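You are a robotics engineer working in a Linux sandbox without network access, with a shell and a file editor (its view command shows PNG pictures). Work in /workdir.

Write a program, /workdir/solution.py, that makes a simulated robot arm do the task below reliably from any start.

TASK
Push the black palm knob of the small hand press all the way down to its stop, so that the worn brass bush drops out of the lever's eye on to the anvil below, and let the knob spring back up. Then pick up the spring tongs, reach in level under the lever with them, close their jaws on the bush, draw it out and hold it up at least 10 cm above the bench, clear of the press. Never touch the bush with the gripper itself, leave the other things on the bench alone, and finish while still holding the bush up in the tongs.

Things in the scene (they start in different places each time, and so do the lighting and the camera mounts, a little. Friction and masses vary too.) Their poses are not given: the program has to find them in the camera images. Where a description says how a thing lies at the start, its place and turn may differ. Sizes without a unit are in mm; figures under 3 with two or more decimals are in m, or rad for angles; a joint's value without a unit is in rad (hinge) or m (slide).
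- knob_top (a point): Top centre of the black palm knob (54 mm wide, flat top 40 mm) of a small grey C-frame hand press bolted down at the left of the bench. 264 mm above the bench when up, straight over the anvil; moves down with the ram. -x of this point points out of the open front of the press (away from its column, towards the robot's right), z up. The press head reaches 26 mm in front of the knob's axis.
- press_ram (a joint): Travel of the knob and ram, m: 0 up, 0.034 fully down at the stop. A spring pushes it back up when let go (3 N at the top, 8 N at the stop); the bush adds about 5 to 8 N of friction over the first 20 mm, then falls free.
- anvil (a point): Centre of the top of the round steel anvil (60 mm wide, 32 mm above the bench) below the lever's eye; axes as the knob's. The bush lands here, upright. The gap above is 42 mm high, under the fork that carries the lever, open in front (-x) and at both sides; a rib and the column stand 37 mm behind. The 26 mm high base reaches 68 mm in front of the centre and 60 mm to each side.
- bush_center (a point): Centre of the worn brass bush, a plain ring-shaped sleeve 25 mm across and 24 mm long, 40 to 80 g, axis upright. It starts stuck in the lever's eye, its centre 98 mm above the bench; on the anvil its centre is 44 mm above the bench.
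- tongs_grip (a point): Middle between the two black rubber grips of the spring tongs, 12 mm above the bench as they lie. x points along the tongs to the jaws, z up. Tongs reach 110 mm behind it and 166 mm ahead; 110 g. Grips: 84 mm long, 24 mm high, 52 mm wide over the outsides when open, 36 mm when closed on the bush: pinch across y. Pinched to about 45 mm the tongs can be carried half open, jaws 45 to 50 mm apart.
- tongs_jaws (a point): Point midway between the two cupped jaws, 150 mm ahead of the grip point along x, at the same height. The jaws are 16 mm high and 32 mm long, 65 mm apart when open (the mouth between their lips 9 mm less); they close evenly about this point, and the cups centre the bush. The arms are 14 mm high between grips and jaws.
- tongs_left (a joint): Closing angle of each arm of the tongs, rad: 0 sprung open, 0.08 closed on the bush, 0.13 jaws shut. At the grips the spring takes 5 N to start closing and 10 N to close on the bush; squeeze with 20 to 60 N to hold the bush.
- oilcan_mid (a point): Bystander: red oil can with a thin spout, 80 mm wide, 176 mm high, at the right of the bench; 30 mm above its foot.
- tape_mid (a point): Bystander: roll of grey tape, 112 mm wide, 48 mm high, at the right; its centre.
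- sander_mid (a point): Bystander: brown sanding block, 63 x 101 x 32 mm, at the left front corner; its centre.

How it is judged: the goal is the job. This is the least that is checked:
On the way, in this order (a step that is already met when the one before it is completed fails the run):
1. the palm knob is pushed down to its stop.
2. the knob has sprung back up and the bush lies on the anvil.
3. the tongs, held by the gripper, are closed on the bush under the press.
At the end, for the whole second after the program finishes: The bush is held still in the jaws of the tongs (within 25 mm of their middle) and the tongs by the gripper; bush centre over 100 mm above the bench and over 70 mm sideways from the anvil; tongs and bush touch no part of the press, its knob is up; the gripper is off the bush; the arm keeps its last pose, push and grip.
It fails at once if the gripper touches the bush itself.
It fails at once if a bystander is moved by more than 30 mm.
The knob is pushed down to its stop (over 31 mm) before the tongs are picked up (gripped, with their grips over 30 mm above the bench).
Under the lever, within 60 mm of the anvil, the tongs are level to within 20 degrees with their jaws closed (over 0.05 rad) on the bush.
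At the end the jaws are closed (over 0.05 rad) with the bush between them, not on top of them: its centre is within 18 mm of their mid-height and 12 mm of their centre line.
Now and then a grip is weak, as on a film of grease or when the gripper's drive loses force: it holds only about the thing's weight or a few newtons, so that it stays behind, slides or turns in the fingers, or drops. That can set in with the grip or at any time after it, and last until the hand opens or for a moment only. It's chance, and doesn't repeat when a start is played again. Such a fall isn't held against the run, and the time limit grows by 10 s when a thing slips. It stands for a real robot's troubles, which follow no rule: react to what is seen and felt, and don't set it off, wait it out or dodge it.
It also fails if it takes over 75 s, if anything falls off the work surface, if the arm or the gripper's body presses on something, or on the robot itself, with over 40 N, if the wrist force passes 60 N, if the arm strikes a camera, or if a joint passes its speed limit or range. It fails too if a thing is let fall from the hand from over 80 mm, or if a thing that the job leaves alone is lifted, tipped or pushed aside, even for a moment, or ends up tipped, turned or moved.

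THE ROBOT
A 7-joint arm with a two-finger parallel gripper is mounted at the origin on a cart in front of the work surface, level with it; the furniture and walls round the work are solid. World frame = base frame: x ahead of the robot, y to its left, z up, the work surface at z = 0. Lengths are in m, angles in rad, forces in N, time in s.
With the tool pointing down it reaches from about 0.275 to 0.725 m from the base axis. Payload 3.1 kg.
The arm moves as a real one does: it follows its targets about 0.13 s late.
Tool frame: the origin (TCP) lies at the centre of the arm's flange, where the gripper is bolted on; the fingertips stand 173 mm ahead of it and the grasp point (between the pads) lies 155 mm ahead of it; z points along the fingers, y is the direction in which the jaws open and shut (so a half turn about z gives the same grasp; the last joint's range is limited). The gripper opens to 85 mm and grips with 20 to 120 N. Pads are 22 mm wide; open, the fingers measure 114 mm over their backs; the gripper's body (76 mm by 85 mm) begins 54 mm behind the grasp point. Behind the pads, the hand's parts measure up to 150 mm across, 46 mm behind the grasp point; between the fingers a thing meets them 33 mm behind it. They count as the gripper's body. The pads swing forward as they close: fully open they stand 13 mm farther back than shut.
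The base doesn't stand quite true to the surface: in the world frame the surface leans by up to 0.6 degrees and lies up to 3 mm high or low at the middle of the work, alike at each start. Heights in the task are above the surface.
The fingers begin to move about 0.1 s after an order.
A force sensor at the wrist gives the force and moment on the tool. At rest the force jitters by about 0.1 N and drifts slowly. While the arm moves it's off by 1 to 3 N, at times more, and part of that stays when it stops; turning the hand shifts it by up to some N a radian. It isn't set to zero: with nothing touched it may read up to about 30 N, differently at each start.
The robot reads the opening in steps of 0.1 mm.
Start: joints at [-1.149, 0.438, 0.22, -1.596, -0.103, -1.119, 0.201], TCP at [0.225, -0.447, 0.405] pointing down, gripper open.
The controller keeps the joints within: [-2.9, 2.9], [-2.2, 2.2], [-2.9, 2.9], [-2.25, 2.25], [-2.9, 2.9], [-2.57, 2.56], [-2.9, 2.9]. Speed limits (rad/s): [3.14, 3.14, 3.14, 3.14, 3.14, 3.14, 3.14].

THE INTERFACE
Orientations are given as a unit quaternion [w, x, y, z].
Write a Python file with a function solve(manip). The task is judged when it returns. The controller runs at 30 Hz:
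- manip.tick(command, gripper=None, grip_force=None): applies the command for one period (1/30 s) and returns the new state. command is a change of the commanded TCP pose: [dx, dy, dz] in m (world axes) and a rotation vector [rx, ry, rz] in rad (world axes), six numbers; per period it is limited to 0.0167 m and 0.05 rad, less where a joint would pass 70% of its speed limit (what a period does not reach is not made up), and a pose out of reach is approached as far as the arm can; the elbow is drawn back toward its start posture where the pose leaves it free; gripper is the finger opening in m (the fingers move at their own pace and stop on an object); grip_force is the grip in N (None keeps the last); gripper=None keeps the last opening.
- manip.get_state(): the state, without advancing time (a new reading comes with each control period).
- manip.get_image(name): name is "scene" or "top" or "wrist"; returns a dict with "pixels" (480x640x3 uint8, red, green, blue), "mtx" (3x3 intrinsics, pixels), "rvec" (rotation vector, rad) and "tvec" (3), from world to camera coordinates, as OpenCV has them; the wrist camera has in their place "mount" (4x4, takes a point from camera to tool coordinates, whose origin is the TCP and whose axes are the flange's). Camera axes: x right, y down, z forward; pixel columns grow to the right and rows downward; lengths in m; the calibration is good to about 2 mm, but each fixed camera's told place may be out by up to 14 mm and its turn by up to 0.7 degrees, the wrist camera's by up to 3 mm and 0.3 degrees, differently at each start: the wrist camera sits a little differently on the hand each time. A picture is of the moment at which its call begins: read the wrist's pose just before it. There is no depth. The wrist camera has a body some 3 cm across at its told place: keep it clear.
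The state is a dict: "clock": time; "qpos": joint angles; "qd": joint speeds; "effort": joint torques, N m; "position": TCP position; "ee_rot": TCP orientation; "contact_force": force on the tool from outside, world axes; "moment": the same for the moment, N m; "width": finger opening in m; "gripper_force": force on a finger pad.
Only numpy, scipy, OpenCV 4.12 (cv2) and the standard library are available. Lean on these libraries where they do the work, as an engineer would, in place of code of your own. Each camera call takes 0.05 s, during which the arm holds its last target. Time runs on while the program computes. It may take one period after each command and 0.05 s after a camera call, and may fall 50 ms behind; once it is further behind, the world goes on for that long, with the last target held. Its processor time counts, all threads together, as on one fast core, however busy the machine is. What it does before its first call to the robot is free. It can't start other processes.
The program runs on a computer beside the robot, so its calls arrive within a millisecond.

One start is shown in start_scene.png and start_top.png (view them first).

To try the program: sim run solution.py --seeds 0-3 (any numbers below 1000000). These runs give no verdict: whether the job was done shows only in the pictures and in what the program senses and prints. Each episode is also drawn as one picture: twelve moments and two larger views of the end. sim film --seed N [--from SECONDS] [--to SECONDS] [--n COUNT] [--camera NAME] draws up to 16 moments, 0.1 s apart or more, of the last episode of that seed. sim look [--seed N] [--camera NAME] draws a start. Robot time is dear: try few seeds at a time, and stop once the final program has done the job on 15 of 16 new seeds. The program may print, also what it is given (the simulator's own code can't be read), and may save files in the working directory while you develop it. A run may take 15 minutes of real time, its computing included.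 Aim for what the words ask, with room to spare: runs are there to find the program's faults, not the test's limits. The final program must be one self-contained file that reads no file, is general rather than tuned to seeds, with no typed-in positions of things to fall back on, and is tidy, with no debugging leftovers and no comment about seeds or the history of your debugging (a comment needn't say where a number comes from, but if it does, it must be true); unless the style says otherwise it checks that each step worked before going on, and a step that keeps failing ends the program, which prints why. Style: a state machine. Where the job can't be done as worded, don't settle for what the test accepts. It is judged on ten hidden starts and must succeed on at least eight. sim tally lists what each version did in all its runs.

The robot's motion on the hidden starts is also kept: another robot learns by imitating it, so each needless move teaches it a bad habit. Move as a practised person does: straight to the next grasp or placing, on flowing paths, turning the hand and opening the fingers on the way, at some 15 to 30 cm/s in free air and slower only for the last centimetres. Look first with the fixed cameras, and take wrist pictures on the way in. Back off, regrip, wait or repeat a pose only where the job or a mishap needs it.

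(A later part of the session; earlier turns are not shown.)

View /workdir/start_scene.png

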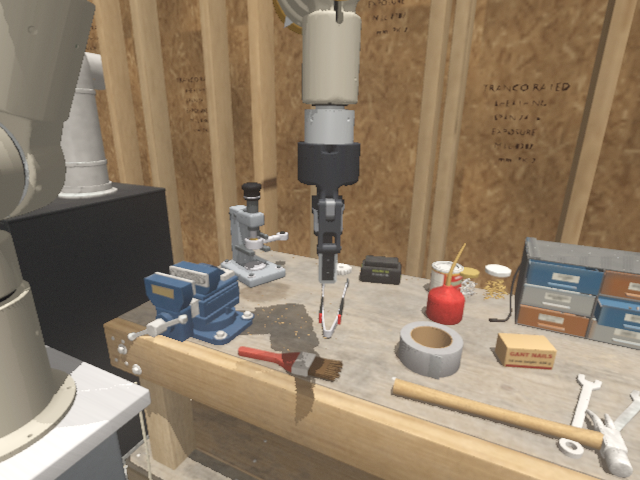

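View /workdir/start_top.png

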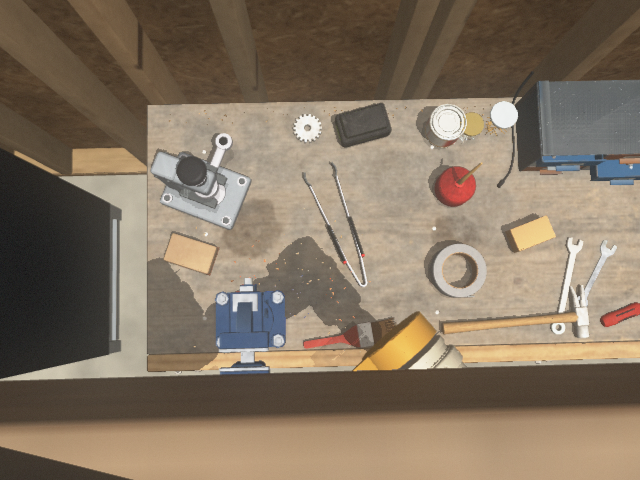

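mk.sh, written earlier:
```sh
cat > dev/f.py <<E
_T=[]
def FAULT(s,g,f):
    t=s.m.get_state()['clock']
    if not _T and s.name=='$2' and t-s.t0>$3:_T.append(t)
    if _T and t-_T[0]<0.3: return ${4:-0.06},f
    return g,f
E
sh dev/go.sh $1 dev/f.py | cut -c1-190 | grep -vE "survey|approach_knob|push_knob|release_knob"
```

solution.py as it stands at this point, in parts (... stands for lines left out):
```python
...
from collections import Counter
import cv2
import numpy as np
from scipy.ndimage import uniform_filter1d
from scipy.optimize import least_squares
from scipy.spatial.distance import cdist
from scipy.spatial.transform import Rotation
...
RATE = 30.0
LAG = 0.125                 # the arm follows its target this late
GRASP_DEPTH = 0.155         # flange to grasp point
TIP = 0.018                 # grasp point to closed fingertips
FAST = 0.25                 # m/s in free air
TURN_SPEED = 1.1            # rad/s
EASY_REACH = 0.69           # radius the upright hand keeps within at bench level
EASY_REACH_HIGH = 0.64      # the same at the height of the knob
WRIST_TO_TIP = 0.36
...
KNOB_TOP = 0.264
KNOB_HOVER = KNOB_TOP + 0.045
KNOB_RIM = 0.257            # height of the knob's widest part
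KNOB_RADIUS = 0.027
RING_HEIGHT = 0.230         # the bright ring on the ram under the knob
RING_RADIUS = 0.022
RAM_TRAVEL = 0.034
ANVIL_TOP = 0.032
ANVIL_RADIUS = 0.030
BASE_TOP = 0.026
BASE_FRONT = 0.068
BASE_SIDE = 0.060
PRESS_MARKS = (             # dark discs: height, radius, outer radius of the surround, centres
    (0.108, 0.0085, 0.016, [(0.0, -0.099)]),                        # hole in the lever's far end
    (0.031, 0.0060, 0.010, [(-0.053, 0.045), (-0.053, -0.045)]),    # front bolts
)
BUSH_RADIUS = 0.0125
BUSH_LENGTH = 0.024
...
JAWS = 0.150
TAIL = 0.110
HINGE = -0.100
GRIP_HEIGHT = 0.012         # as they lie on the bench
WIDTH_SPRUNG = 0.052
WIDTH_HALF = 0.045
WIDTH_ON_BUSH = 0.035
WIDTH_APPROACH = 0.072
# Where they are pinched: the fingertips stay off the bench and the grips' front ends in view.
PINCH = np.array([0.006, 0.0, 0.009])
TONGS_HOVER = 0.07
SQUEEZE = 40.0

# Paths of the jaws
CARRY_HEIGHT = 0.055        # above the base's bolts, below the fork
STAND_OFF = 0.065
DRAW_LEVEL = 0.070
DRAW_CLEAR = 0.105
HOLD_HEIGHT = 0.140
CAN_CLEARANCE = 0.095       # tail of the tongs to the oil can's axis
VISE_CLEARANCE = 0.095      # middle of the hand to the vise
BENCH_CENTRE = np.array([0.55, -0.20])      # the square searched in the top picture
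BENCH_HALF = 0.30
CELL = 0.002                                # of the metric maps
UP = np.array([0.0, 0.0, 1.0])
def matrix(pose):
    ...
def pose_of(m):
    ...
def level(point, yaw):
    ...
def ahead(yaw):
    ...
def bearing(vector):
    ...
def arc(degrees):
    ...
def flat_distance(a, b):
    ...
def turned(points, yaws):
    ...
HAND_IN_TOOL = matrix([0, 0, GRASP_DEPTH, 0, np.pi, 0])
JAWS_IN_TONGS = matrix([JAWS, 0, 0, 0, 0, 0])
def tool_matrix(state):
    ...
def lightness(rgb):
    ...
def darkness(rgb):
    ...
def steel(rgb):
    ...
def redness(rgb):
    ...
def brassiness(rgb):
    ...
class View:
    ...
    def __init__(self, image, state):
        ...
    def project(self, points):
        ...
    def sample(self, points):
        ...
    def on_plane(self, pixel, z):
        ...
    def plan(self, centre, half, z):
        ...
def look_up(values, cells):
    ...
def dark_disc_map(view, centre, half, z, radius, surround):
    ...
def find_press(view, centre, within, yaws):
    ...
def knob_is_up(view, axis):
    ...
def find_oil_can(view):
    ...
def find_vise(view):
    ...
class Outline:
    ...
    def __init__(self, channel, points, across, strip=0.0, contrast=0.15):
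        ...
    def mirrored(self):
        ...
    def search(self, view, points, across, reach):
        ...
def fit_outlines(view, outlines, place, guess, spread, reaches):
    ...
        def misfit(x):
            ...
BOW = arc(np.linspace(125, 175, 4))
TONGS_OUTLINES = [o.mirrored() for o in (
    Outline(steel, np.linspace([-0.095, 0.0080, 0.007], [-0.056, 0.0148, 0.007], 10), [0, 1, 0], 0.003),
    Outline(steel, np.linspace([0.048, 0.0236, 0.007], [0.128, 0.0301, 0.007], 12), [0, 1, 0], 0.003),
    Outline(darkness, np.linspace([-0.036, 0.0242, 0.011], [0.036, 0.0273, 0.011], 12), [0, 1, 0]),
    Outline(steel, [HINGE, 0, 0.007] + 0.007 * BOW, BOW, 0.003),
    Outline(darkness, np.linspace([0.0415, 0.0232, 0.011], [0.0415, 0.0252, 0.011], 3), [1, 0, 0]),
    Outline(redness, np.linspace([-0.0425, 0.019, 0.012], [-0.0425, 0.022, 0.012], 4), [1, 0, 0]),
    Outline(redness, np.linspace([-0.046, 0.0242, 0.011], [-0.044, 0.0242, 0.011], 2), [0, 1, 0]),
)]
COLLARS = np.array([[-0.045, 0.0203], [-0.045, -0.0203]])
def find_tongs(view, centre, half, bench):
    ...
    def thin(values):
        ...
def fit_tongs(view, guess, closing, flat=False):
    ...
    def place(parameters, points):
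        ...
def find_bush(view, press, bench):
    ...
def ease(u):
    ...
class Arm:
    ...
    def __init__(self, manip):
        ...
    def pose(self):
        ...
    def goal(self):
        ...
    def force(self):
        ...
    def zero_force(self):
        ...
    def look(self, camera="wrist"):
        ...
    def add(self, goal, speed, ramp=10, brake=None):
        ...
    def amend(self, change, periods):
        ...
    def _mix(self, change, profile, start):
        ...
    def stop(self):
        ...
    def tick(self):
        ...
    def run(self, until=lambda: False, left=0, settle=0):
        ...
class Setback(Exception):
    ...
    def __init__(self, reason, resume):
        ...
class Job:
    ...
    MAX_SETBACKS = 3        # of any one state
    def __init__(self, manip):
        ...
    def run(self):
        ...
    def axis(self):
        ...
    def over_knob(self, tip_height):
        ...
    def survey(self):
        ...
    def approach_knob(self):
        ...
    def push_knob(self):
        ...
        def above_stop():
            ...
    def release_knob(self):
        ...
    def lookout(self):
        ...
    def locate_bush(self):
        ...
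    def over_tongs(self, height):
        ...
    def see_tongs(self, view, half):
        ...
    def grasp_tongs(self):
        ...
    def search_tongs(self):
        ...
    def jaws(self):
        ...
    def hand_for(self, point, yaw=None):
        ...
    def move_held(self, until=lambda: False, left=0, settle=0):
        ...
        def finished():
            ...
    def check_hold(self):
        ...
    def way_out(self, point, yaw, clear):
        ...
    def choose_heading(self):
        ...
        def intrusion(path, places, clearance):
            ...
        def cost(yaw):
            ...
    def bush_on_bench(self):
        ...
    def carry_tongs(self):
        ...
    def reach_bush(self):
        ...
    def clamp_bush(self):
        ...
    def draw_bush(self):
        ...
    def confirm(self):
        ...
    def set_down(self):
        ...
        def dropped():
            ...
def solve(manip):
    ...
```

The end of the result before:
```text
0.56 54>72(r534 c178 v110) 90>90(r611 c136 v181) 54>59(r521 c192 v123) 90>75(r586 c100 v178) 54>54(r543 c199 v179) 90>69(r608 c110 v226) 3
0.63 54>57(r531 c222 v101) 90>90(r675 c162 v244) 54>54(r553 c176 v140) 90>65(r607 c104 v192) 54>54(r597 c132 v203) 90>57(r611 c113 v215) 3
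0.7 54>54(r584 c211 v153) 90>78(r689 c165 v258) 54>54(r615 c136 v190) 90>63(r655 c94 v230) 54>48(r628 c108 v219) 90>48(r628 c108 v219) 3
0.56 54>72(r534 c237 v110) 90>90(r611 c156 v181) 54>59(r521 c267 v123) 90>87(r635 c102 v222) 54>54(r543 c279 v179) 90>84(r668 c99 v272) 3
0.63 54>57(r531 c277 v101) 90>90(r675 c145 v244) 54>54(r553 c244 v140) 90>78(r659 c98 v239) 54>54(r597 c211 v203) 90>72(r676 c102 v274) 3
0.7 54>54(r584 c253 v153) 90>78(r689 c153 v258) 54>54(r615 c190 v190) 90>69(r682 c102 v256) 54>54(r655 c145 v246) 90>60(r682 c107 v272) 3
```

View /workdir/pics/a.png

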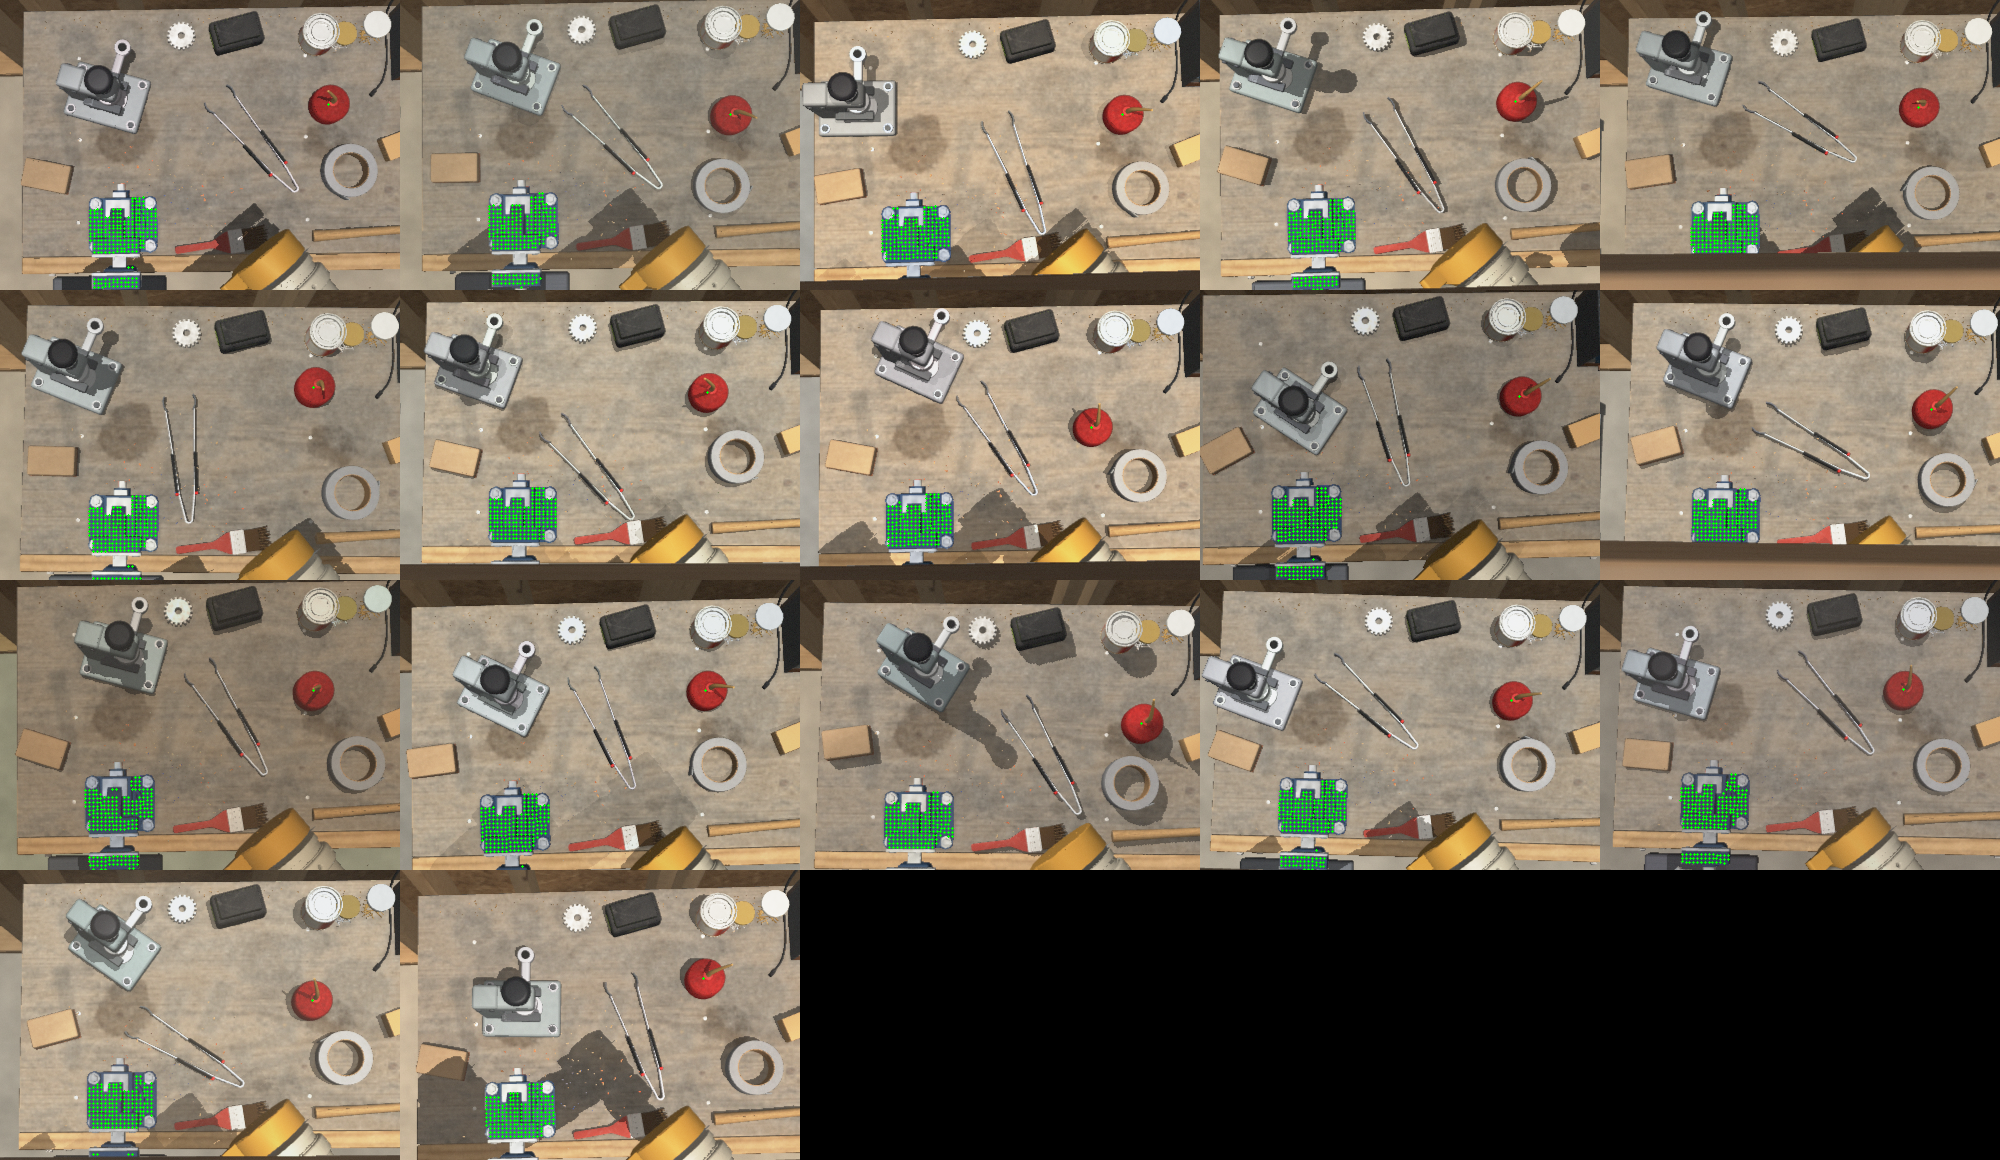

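```bash
cd /workdir; sed -i 's/^CARRY_HEIGHT = 0.055 /CARRY_HEIGHT = 0.060 /' solution.py; sh dev/mk.sh 10 draw_bush 0.85; sh dev/mk.sh 17 reach_bush 0.7; sed -n '1,80p;395,900p' solution.py
```

```text
seed 10: ran (14.95 s)
  peaks (forces smoothed over 0.04 s; joint_speed as a share of its limit): {'wrist_N': 19.32, 'joint_speed': 0.22}
  printed:
     4.35 locate_bush F3 w67.7 | find_bush [618.3 -34.8  44.8]
     4.97 grasp_tongs F18 w45.7 | fit_tongs [ 484.  -328.2   10.    -0.     0.    27. ]
     6.98 carry_tongs F20 w45.2 | fit_tongs held [ -6.2  -2.2 -11.   -0.   -0.5  -0.7] | fit_tongs held [ -6.2  -2.2 -10.9  -0.1  -0.5  -0.7]
     8.08 reach_bush F3 w45.2 | fit_tongs held [ -6.3  -2.1 -10.8   0.   -0.4  -0.7]
     9.20 clamp_bush F0 w33.7
     9.50 draw_bush F2 w42.0 | fit_tongs held [ -6.6  -2.2 -12.4   0.1  -0.1  -0.8]
    draw_bush: the grip gave way; next: set_down.
    10.55 set_down F3 w46.8
    10.92 search_tongs F3 w71.9 | find_bush [ 547.7 -135.8   12.8] | fit_tongs None | fit_tongs None
    Giving up in search_tongs: the tongs are not seen lying where they can be grasped.
    bench 0.8 heading 68 jaws [ 583.7 -131.8  307.9   -0.1   -0.2   67.1] q7max 2.29 q4max -1.07 trim [ 0.3 -2.2  2.7 -0.   0.4 -0.1]
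    r34324
seed 10 drawn, picture: /workdir/pics/film_52_10.png
1 run
seed 17: ran (17.0 s)
  peaks (forces smoothed over 0.04 s; joint_speed as a share of its limit): {'wrist_N': 24.11, 'joint_speed': 0.26}
  printed:
     4.32 locate_bush F2 w71.9 | find_bush [ 661.2 -146.9   44.4]
     5.03 grasp_tongs F16 w45.7 | fit_tongs [ 501.7 -375.2   12.4   -0.     0.    30.7]
     6.95 carry_tongs F23 w45.2 | fit_tongs held [-6.2 -0.9 -7.6  0.2 -0.6 -0.1] | fit_tongs held [-6.2 -1.  -7.4  0.  -0.4 -0.1]
     7.88 reach_bush F2 w53.4
    reach_bush: the grip gave way; next: set_down.
     8.78 set_down F2 w46.8
     9.12 search_tongs F3 w71.9 | find_bush None | find_bush [ 661.  -146.8   44.4] | fit_tongs [ 590.3 -281.5   20.1    0.1   -6.9   61.3]
    10.78 grasp_tongs F14 w45.7 | fit_tongs [ 590.4 -281.8   18.1   -0.    -5.    61.2]
    12.57 carry_tongs F13 w45.2 | fit_tongs held [-5.7 -0.8 -6.2  0.3 -3.8 -1.6]
    13.08 reach_bush F3 w45.2 | fit_tongs held [-5.7 -0.8 -6.1  0.4 -3.7 -1.6]
    13.57 clamp_bush F2 w34.1
    13.87 draw_bush F3 w34.1 | fit_tongs held [-5.7 -1.  -8.3  0.4 -3.2 -1.8]
    15.38 confirm F2 w34.1 | fit_tongs held [-6.1 -1.  -7.4  0.3 -2.9 -1.8] | fit_tongs held [-6.1 -0.9 -7.4  0.4 -2.9 -1.8]
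    Done: the bush is held up in the tongs.
    bench 0.4 heading 61 jaws [ 610.8 -238.7  135.9    0.1    0.8   61.1] q7max 2.20 q4max -0.96 trim [-0.3 -2.8  2.2  0.   0.4 -0. ]
    r72572
seed 17 drawn, picture: /workdir/pics/film_53_17.png
1 run
"""Press a bush out of a lever's eye, then take it from the anvil with spring tongs.

The top camera finds the press and the tongs; wrist pictures taken on the way
refine them, find the fallen bush and measure how the tongs sit in the fingers.

A pose is [x, y, z, roll, pitch, yaw].  The hand's pose is that of the grasp
point, with z up along the fingers and x pointing away from the wrist camera,
so that it lines up with the tongs' own frame when it holds them.
"""
from collections import Counter

import cv2
import numpy as np
from scipy.ndimage import uniform_filter1d
from scipy.optimize import least_squares
from scipy.spatial.distance import cdist
from scipy.spatial.transform import Rotation

# Robot
RATE = 30.0
LAG = 0.125                 # the arm follows its target this late
GRASP_DEPTH = 0.155         # flange to grasp point
TIP = 0.018                 # grasp point to closed fingertips
FAST = 0.25                 # m/s in free air
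TURN_SPEED = 1.1            # rad/s
EASY_REACH = 0.69           # radius the upright hand keeps within at bench level
EASY_REACH_HIGH = 0.64      # the same at the height of the knob
WRIST_TO_TIP = 0.36

# Press, in its own frame: origin on the bench under the knob, -x out of the front
KNOB_TOP = 0.264
KNOB_HOVER = KNOB_TOP + 0.045
KNOB_RIM = 0.257            # height of the knob's widest part
KNOB_RADIUS = 0.027
RING_HEIGHT = 0.230         # the bright ring on the ram under the knob
RING_RADIUS = 0.022
RAM_TRAVEL = 0.034
ANVIL_TOP = 0.032
ANVIL_RADIUS = 0.030
BASE_TOP = 0.026
BASE_FRONT = 0.068
BASE_SIDE = 0.060
PRESS_MARKS = (             # dark discs: height, radius, outer radius of the surround, centres
    (0.108, 0.0085, 0.016, [(0.0, -0.099)]),                        # hole in the lever's far end
    (0.031, 0.0060, 0.010, [(-0.053, 0.045), (-0.053, -0.045)]),    # front bolts
)
BUSH_RADIUS = 0.0125
BUSH_LENGTH = 0.024

# Tongs, in their own frame: origin between the grips, x towards the jaws
JAWS = 0.150
TAIL = 0.110
HINGE = -0.100
GRIP_HEIGHT = 0.012         # as they lie on the bench
WIDTH_SPRUNG = 0.052
WIDTH_HALF = 0.045
WIDTH_ON_BUSH = 0.035
WIDTH_APPROACH = 0.072
# Where they are pinched: the fingertips stay off the bench and the grips' front ends in view.
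PINCH = np.array([0.006, 0.0, 0.009])
TONGS_HOVER = 0.07
SQUEEZE = 40.0

# Paths of the jaws
CARRY_HEIGHT = 0.060        # above the base's bolts, below the fork
STAND_OFF = 0.065
DRAW_LEVEL = 0.070
DRAW_CLEAR = 0.105
HOLD_HEIGHT = 0.140
CAN_CLEARANCE = 0.095       # tail of the tongs to the oil can's axis
VISE_CLEARANCE = 0.095      # middle of the hand to the vise

BENCH_CENTRE = np.array([0.55, -0.20])      # the square searched in the top picture
BENCH_HALF = 0.30
CELL = 0.002                                # of the metric maps
UP = np.array([0.0, 0.0, 1.0])


# ---------------------------------------------------------------- geometry

            if floor == BASE_TOP and x > -BASE_FRONT and abs(y) < BASE_SIDE:
                break
        side = np.cross(UP, ahead(bearing(centre - view.eye))) * 2 * BUSH_RADIUS
        size = np.linalg.norm(view.project(centre + side) - view.project(centre))
        right_size = 0.12 < stat[cv2.CC_STAT_AREA] / size ** 2 < 1.8 and stat[2:4].max() < 2 * size
        if right_size and x < 0.04 and np.hypot(x, y) < 0.33:
            candidates.append(centre)
    best, best_share = None, 0.35
    for centre in sorted(candidates, key=lambda c: flat_distance(c, press))[:6]:
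        foot = arc(np.degrees(bearing(view.eye - centre)) + np.arange(-90, 91, 6))
        outline = Outline(brassiness, foot * BUSH_RADIUS - UP * BUSH_LENGTH / 2, foot)
        xy, (share,) = fit_outlines(view, [outline], lambda xy, points: points + np.r_[xy, centre[2]],
                                    centre[:2], 0.01, (0.010, 0.005, 0.002))
        if share > best_share:
            best, best_share = np.r_[xy, centre[2]], share + 0.2     # nearer the press is likelier
    return best


# ---------------------------------------------------------------- motion

def ease(u):
    return 0.5 - 0.5 * np.cos(np.pi * np.clip(u, 0, 1))


class Arm:
    """Plays a queue of overlapping straight strokes, so that the path flows round its corners."""

    def __init__(self, manip):
        self.manip = manip
        self.state = manip.get_state()
        self.target = self.pose
        self.steps = np.zeros((0, 6))       # changes of the target still to be played
        self.trim = np.zeros(6)             # standing error between pose and target
        self.sent = self.target.copy()
        self.history = [np.r_[self.state["clock"], self.target]]
        self.opening = None
        self.force_zero = self.state["contact_force"]

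    @property
    def pose(self):
        return pose_of(tool_matrix(self.state) @ HAND_IN_TOOL)

    @property
    def goal(self):
        return self.target + self.steps.sum(axis=0)

    @property
    def force(self):
        return np.asarray(self.state["contact_force"]) - self.force_zero

    def zero_force(self):
        self.force_zero = np.array(self.state["contact_force"])

    def look(self, camera="wrist"):
        state = self.manip.get_state()
        return View(self.manip.get_image(camera), state)

    def add(self, goal, speed, ramp=10, brake=None):
        """Queue a stroke that speeds up over `ramp` periods while the one before slows down."""
        brake = brake or ramp
        change = goal - self.goal
        periods = max(1.0, RATE * np.linalg.norm(change[:3]) / speed,
                      RATE * np.linalg.norm(change[3:]) / TURN_SPEED)
        length = periods + (ramp + brake) / 2
        t = np.arange(0.5, length)
        profile = np.maximum(ease(t / ramp) + ease((length - t) / brake) - 1, 0)
        self._mix(change, profile, max(0, len(self.steps) - ramp))

    def amend(self, change, periods):
        """Shift the rest of the path smoothly."""
        self._mix(change, np.hanning(periods + 2)[1:-1], 0)

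    def _mix(self, change, profile, start):
        end = start + len(profile)
        self.steps = np.pad(self.steps, ((0, max(0, end - len(self.steps))), (0, 0)))
        self.steps[start:end] += np.outer(profile / profile.sum(), change)

    def stop(self):
        self.steps = self.steps[:0]

    def tick(self):
        self.target = self.target + self.steps[:1].sum(axis=0)
        self.steps = self.steps[1:]
        old, self.sent = self.sent, self.target - self.trim
        a, b = (matrix(p) @ np.linalg.inv(HAND_IN_TOOL) for p in (old, self.sent))
        turn = Rotation.from_matrix(b[:3, :3] @ a[:3, :3].T).as_rotvec()
        self.state = self.manip.tick(np.r_[b[:3, 3] - a[:3, 3], turn], self.opening, SQUEEZE)
        self.history = self.history[-10:] + [np.r_[self.state["clock"], self.target]]
        times, *targets = np.transpose(self.history)
        due = [np.interp(self.state["clock"] - LAG, times, t) for t in targets]
        if np.linalg.norm(self.force) < 6:
            self.trim += 0.05 * (self.pose - due)

    def run(self, until=lambda: False, left=0, settle=0):
        """Play the queue down to `left` periods and `settle` more; True if `until` came first."""
        for _ in range(max(0, len(self.steps) - left) + settle):
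            self.tick()
            if until():
                return True
        return False


# ---------------------------------------------------------------- the job

class Setback(Exception):
    """A step did not work; `resume` is the state that tries to put it right, if there is one."""

    def __init__(self, reason, resume):
        super().__init__(reason)
        self.resume = resume


class Job:
    """Each state is a method that returns the next state, or None when the job is done."""

    MAX_SETBACKS = 3        # of any one state

    def __init__(self, manip):
        self.arm = Arm(manip)
        self.bench = 0.0            # height of the surface
        self.press = None           # x, y, yaw
        self.can = None             # places to keep clear of
        self.vise = None
        self.tongs = None           # pose where they lie
        self.home = None            # pose where they lay at first
        self.pinched = None         # their matrix in the hand when picked up
        self.held = None            # the same as last seen
        self.bush = None
        self.bush_disturbed = False
        self.heading = None         # of the tongs as they go for the bush

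    def run(self):
        setbacks = Counter()
        state = self.survey
        while state:
            try:
                state = state()
            except Setback as setback:
                name = state.__name__
                setbacks[name] += 1
                self.arm.stop()
                if setback.resume is None or setbacks[name] > self.MAX_SETBACKS:
                    print(f"Giving up in {name}: {setback}.")
                    return
                print(f"{name}: {setback}; next: {setback.resume.__name__}.")
                state = setback.resume
        print("Done: the bush is held up in the tongs.")

    # -- the press

    @property
    def axis(self):
        """The point on the bench under the knob."""
        return np.r_[self.press[:2], self.bench]

    def over_knob(self, tip_height):
        """Hand pose with the fingertips on the knob's axis, leaning out if that is far away."""
        outward = bearing(self.axis)
        lean = max(0.0, np.hypot(*self.press[:2]) - EASY_REACH_HIGH) / WRIST_TO_TIP
        turn = (Rotation.from_rotvec(lean * np.cross(ahead(outward), UP))
                * Rotation.from_euler("z", self.press[2] + np.radians(30)))
        fingertip_edge = 0.008 * np.sin(lean)
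        point = self.axis + UP * (tip_height + fingertip_edge) + turn.apply(UP * TIP)
        return np.r_[point, turn.as_euler("xyz")]

    def survey(self):
        view = self.arm.look("top")
        self.press = find_press(view, BENCH_CENTRE, BENCH_HALF, np.radians(np.arange(20, 140)))
        self.tongs = find_tongs(view, BENCH_CENTRE, BENCH_HALF + 0.1, self.bench)
        self.can, self.vise = find_oil_can(view), find_vise(view)
        if self.press is None or self.tongs is None:
            raise Setback("the press or the tongs are not seen from above", self.survey)
        return self.approach_knob

    def approach_knob(self):
        arm = self.arm
        arm.opening = 0.0
        if flat_distance(arm.pose, self.axis) < 0.25:
            arm.add(np.r_[arm.goal[:2], self.over_knob(KNOB_HOVER)[2], arm.goal[3:]], FAST)
        arm.add(self.over_knob(KNOB_HOVER), FAST, ramp=14)
        arm.run(until=lambda: flat_distance(arm.pose, self.axis) < 0.11)
        press = find_press(arm.look(), self.press, 0.044, self.press[2] + np.radians(np.arange(-5, 6)))
        if press is None:
            arm.run()
            raise Setback("the wrist camera does not see the press", self.approach_knob)
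        # The top camera is out by much the same for everything on the bench.
        error = press[:2] - self.press[:2]
        self.tongs[:2] += error
        self.can += error
        self.vise += error
        self.press = press
        arm.amend(self.over_knob(KNOB_HOVER) - arm.goal, 14)
        return self.push_knob

    def push_knob(self):
        arm = self.arm
        stop = KNOB_TOP - RAM_TRAVEL
        # One brisk push: eased out slowly, the bush is flicked sideways as it leaves the eye.
        arm.add(self.over_knob(stop + 0.004), 0.19, brake=3)
        arm.add(self.over_knob(stop - 0.008), 0.012, ramp=2)
        arm.run(until=lambda: arm.pose[2] < self.over_knob(KNOB_TOP + 0.02)[2])
        arm.zero_force()

        def above_stop():
            return arm.pose[2] - self.over_knob(stop)[2]

        # Over the last stretch the bush has fallen free and only the spring pushes back.
        felt = arm.run(until=lambda: arm.force[2] > (14 if above_stop() < 0.006 else 28), settle=4)
        if not felt or above_stop() > 0.006:
            raise Setback("the knob's stop was not felt where it should be", self.approach_knob)
        self.bench += above_stop()
        arm.stop()
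        return self.release_knob

    def release_knob(self):
        arm = self.arm
        clear = self.over_knob(KNOB_TOP + 0.018)
        arm.add(clear, 0.14, ramp=6)
        arm.add(clear + np.r_[-0.05 * ahead(self.lookout()[5]), 0, 0, 0], 0.2)
        arm.add(self.lookout(), FAST)
        arm.run(until=lambda: arm.pose[2] > clear[2] - 0.006)
        if not knob_is_up(arm.look(), self.axis):
            raise Setback("the knob has not sprung back", self.approach_knob)
        return self.locate_bush

    def lookout(self):
        """Hand pose between the press and the tongs from which the camera sees under the fork."""
        yaw = np.clip(bearing(self.axis - self.tongs[:3]), self.press[2] - 0.25, self.press[2] + 0.25)
        return level(self.axis - 0.15 * ahead(yaw) + 0.20 * UP, yaw)

    def locate_bush(self):
        """See where the bush fell while passing on to the tongs."""
        arm = self.arm
        arm.opening = WIDTH_APPROACH
        arm.add(self.over_tongs(TONGS_HOVER), FAST)
        arm.run(until=lambda: flat_distance(arm.pose, self.axis) > 0.125)
        self.bush = find_bush(arm.look(), self.press, self.bench)
        if self.bush is None:
            raise Setback("the bush is not seen on the anvil", self.approach_knob)
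        if flat_distance(self.bush, self.axis) > ANVIL_RADIUS:
            print("The bush has bounced off the anvil; fetching it from where it lies.")
        return self.grasp_tongs

    # -- the tongs

    def over_tongs(self, height):
        return pose_of(matrix(self.tongs) @ matrix(level(PINCH + height * UP, 0)))

    def see_tongs(self, view, half):
        """Take the tongs' pose from a wrist picture, if they lie where they can be grasped."""
        rough = find_tongs(view, self.tongs, half, self.bench)
        if rough is None:
            return False
        lying = self.bench + GRIP_HEIGHT
        # Once dropped they may be propped up on the press or the bush.
        tongs = None if self.pinched is None else fit_tongs(view, rough, 0.0)
        propped = tongs is not None and (tongs[4] < -0.045 or tongs[2] > lying + 0.007)
        if not propped:
            tongs = fit_tongs(view, rough, 0.0, flat=True)
        if tongs is None or flat_distance(tongs, self.axis) < 0.115 or flat_distance(tongs, self.bush) < 0.06:
            return False
        if propped:
            tongs[2] = max(tongs[2], lying)
        else:
            tongs[2:5] = lying, 0, 0
        self.tongs = tongs
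        return True

    def grasp_tongs(self):
        arm = self.arm
        arm.run(left=4)
        if not self.see_tongs(arm.look(), 0.17):
            raise Setback("the tongs are not seen under the hand", self.search_tongs)
        if self.home is None:
            self.home = self.tongs
        change = self.over_tongs(TONGS_HOVER) - arm.goal
        if np.linalg.norm(change[:2]) > 0.015 or abs(change[5]) > 0.15:
            arm.add(self.over_tongs(TONGS_HOVER), FAST)
        else:
            arm.amend(change, 10)
        arm.zero_force()
        arm.add(self.over_tongs(0.015), 0.18, ramp=8)
        arm.add(self.over_tongs(0.0), 0.07, ramp=6)
        if arm.run(until=lambda: arm.force[2] > 12):
            raise Setback("the fingers met something on the way down", self.search_tongs)
        arm.opening = WIDTH_HALF
        arm.run(settle=3)
        arm.amend(level(0.0025 * UP, 0), 4)     # the pads swing down as they close: give way
        arm.run(until=lambda: arm.state["width"] < WIDTH_HALF + 0.002, settle=20)
        if arm.state["gripper_force"] < 2:
            raise Setback("the fingers closed on nothing", self.search_tongs)
        self.held = self.pinched = np.linalg.inv(matrix(arm.pose)) @ matrix(self.tongs)
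        return self.carry_tongs

    def search_tongs(self):
        """Let go and rise until the tongs are seen, and the bush too if it may have moved."""
        arm = self.arm
        arm.opening = WIDTH_APPROACH
        arm.run(until=lambda: arm.state["width"] > WIDTH_SPRUNG + 0.006, settle=20)
        here = arm.pose
        lookout = self.lookout()
        views = [level(np.r_[here[:2], max(here[2], self.bench + 0.10)], here[5]), lookout,
                 lookout + level(0.12 * UP - 0.10 * ahead(lookout[5]), 0)]
        for pose in views:
            arm.add(pose, FAST)
            arm.run(settle=2)
            view = arm.look()
            if self.bush_disturbed:
                bush = find_bush(view, self.press, self.bench)
                if bush is None:
                    continue
                self.bush, self.bush_disturbed = bush, False
            if self.see_tongs(view, 0.25):
                arm.add(self.over_tongs(TONGS_HOVER), FAST)
                return self.grasp_tongs
        raise Setback("the bush is nowhere to be seen" if self.bush_disturbed
                      else "the tongs are not seen lying where they can be grasped", None)

    @property
    def jaws(self):
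        return pose_of(matrix(self.arm.pose) @ self.held @ JAWS_IN_TONGS)

    def hand_for(self, point, yaw=None):
        """Hand pose that puts the jaws of the level tongs at a point."""
        jaws = level(point, self.heading if yaw is None else yaw)
        return pose_of(matrix(jaws) @ np.linalg.inv(self.held @ JAWS_IN_TONGS))

    def move_held(self, until=lambda: False, left=0, settle=0):
        """Play the queue while feeling that the tongs, and the bush if clamped, are still held."""
        arm = self.arm
        expected = WIDTH_HALF if arm.opening else WIDTH_ON_BUSH

        def finished():
            if arm.state["gripper_force"] < 1.5 or abs(arm.state["width"] - expected) > 0.004:
                raise Setback("the grip gave way", self.set_down)
            if np.linalg.norm(arm.force[:2]) > 12:
                raise Setback("the tongs ran into something", self.set_down)
            return until()

        arm.run(finished, left, settle)

    def check_hold(self):
        """Measure how the tongs sit in the fingers; returns how far the jaws have shifted since last time."""
        view = self.arm.look()
        closing = (WIDTH_SPRUNG - view.width) / (2 * -HINGE)
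        tongs = fit_tongs(view, pose_of(view.hand @ self.pinched), closing)
        if tongs is None:
            raise Setback("the tongs are not where they were in the fingers", self.set_down)
        before, self.held = self.held, np.linalg.inv(view.hand) @ matrix(tongs)
        x, _, z, _, pitch, _ = pose_of(self.held) - pose_of(self.pinched)
        if abs(x) > 0.012 or abs(z) > 0.008 or abs(pitch) > np.radians(6):
            raise Setback("the tongs slipped in the fingers", self.set_down)
        return np.linalg.norm(((self.held - before) @ JAWS_IN_TONGS)[:3, 3])

    def way_out(self, point, yaw, clear):
        """How far back along `yaw` a point at the press must go to be `clear` in front of its axis."""
        if flat_distance(point, self.axis) > DRAW_CLEAR:
            return 0.0
        return max(0.0, clear - (self.axis - point[:3]) @ ahead(yaw))

    def choose_heading(self):
        """Straight into the press, turned as far as the arm's reach, the oil can and the vise demand."""
        start = pose_of(matrix(self.arm.pose) @ self.held)
        preferred = self.press[2] if flat_distance(self.bush, self.axis) < DRAW_CLEAR else start[5]

        def intrusion(path, places, clearance):
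            return clearance - cdist(path[:, :2], places).min(initial=clearance)

        def cost(yaw):
            inner, outer = (level(self.bush - (JAWS + back) * ahead(yaw), yaw)
                            for back in (0.0, self.way_out(self.bush, yaw, DRAW_CLEAR)))
            grips = np.r_[np.linspace(start, outer, 5)[2:], np.linspace(outer, inner, 4)]
            tails = grips[:, :3] - TAIL * arc(np.degrees(grips[:, 5]))
            shortfall = (max(0.0, np.hypot(*outer[:2]) - EASY_REACH)
                         + intrusion(tails, self.can, CAN_CLEARANCE)
                         + intrusion(grips, self.vise, VISE_CLEARANCE))
            return abs(yaw - preferred) + 30 * shortfall

        return min(preferred + np.radians(np.arange(-45, 46, 3)), key=cost)

    @property
    def bush_on_bench(self):
        return self.bush[2] < self.bench + BASE_TOP

    def carry_tongs(self):
        """Lift the tongs and bring the jaws in front of the bush, or over it if it lies on the bench."""
        arm = self.arm
        start = self.jaws
        if flat_distance(start, self.bush) < 0.010:     # they were dropped with the bush in their jaws
            self.heading = start[5]
            arm.add(self.hand_for(start[:3] + 0.004 * UP), 0.09, ramp=6)
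            arm.run(settle=3)
            self.check_hold()
            return self.reach_bush
        self.heading = self.choose_heading()
        height = self.bench + CARRY_HEIGHT
        ready = np.r_[self.bush[:2], height]
        if not self.bush_on_bench:
            ready -= STAND_OFF * ahead(self.heading)
        lifted = np.r_[start[:2], height]
        arm.add(self.hand_for(lifted, start[5]), 0.15, ramp=8)
        if flat_distance(start, self.axis) < STAND_OFF:
            self.bush_disturbed = True
            arm.add(self.hand_for(lifted - STAND_OFF * ahead(start[5]), start[5]), 0.15)
        arm.add(self.hand_for(ready), 0.2)
        arm.run(left=len(arm.steps) - 3)
        self.move_held(until=lambda: self.jaws[2] > height - 0.010)
        self.check_hold()
        arm.amend(self.hand_for(ready) - arm.goal, 10)
        self.move_held(left=7)
        self.check_hold()
        arm.amend(self.hand_for(ready) - arm.goal, 8)
        return self.reach_bush

    def reach_bush(self):
        arm = self.arm
        aim = np.r_[self.bush[:2], self.bench + ANVIL_TOP + 0.015]
        if self.bush_on_bench:
            aim = self.bush + 0.005 * UP - 0.002 * ahead(self.heading)
        arm.add(self.hand_for(aim), 0.09, ramp=8)
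        self.bush_disturbed = True
        self.move_held(settle=2)
        if self.check_hold() > 0.006 or np.linalg.norm(self.jaws[:3] - aim) > 0.010:
            raise Setback("the jaws are not round the bush", self.set_down)
        return self.clamp_bush

    def clamp_bush(self):
        arm = self.arm
        for opening in np.linspace(WIDTH_HALF, WIDTH_ON_BUSH, 6)[1:]:
            arm.opening = opening
            arm.tick()
        arm.opening = 0.0
        firm = arm.run(until=lambda: arm.state["gripper_force"] > 0.8 * SQUEEZE, settle=20)
        if not firm or abs(arm.state["width"] - WIDTH_ON_BUSH) > 0.004:
            raise Setback("the jaws did not close firmly on the bush", self.set_down)
        return self.draw_bush

    def draw_bush(self):
        arm = self.arm
        start = self.jaws[:3] + 0.005 * UP
        low, end = (start - self.way_out(start, self.heading, clear) * ahead(self.heading)
                    for clear in (DRAW_LEVEL, DRAW_CLEAR))
        arm.add(self.hand_for(start), 0.05, ramp=5)
        arm.add(self.hand_for(low), 0.15, ramp=8)
        arm.add(self.hand_for(np.r_[end[:2], self.bench + HOLD_HEIGHT]), 0.17)
        self.move_held(until=lambda: flat_distance(self.jaws, self.axis) > 0.045)
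        self.check_hold()
        self.move_held(settle=4)
        return self.confirm

    def confirm(self):
        self.check_hold()
        self.move_held(settle=5)
        if self.check_hold() > 0.005 or self.jaws[2] < self.bench + 0.115:
            raise Setback("the tongs are sinking in the fingers", self.set_down)
        return None

    def set_down(self):
        """After a slip: lay the tongs back where they came from, if they are still in the fingers."""
        arm = self.arm
        jaws = self.jaws
        under_fork = flat_distance(jaws, self.axis) < ANVIL_RADIUS
        if under_fork or abs(arm.state["width"] - WIDTH_ON_BUSH) > 0.004:
            arm.opening = WIDTH_HALF
        self.tongs = level(np.r_[arm.pose[:2], self.bench + GRIP_HEIGHT], arm.pose[5])

        def dropped():
            return arm.state["gripper_force"] < 0.5 and arm.state["width"] < WIDTH_HALF + 0.002

        arm.run(settle=6)
        if not dropped():
            here = arm.goal
            rest = pose_of(matrix(self.home) @ matrix(level(PINCH + 0.005 * UP, 0)))
            back = self.way_out(jaws, jaws[5], DRAW_CLEAR)
            arm.add(here - level(back * ahead(jaws[5]), 0), 0.15)
            arm.add(rest + level(min(here[2] - rest[2], 0.03) * UP, 0), 0.2)
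            arm.add(rest, 0.07)
            arm.run(until=lambda: dropped() or np.linalg.norm(arm.force) > 18, settle=3)
            arm.stop()
            self.tongs = level(np.r_[arm.pose[:2], self.bench + GRIP_HEIGHT], arm.pose[5])
        return self.search_tongs


def solve(manip):
    Job(manip).run()
```

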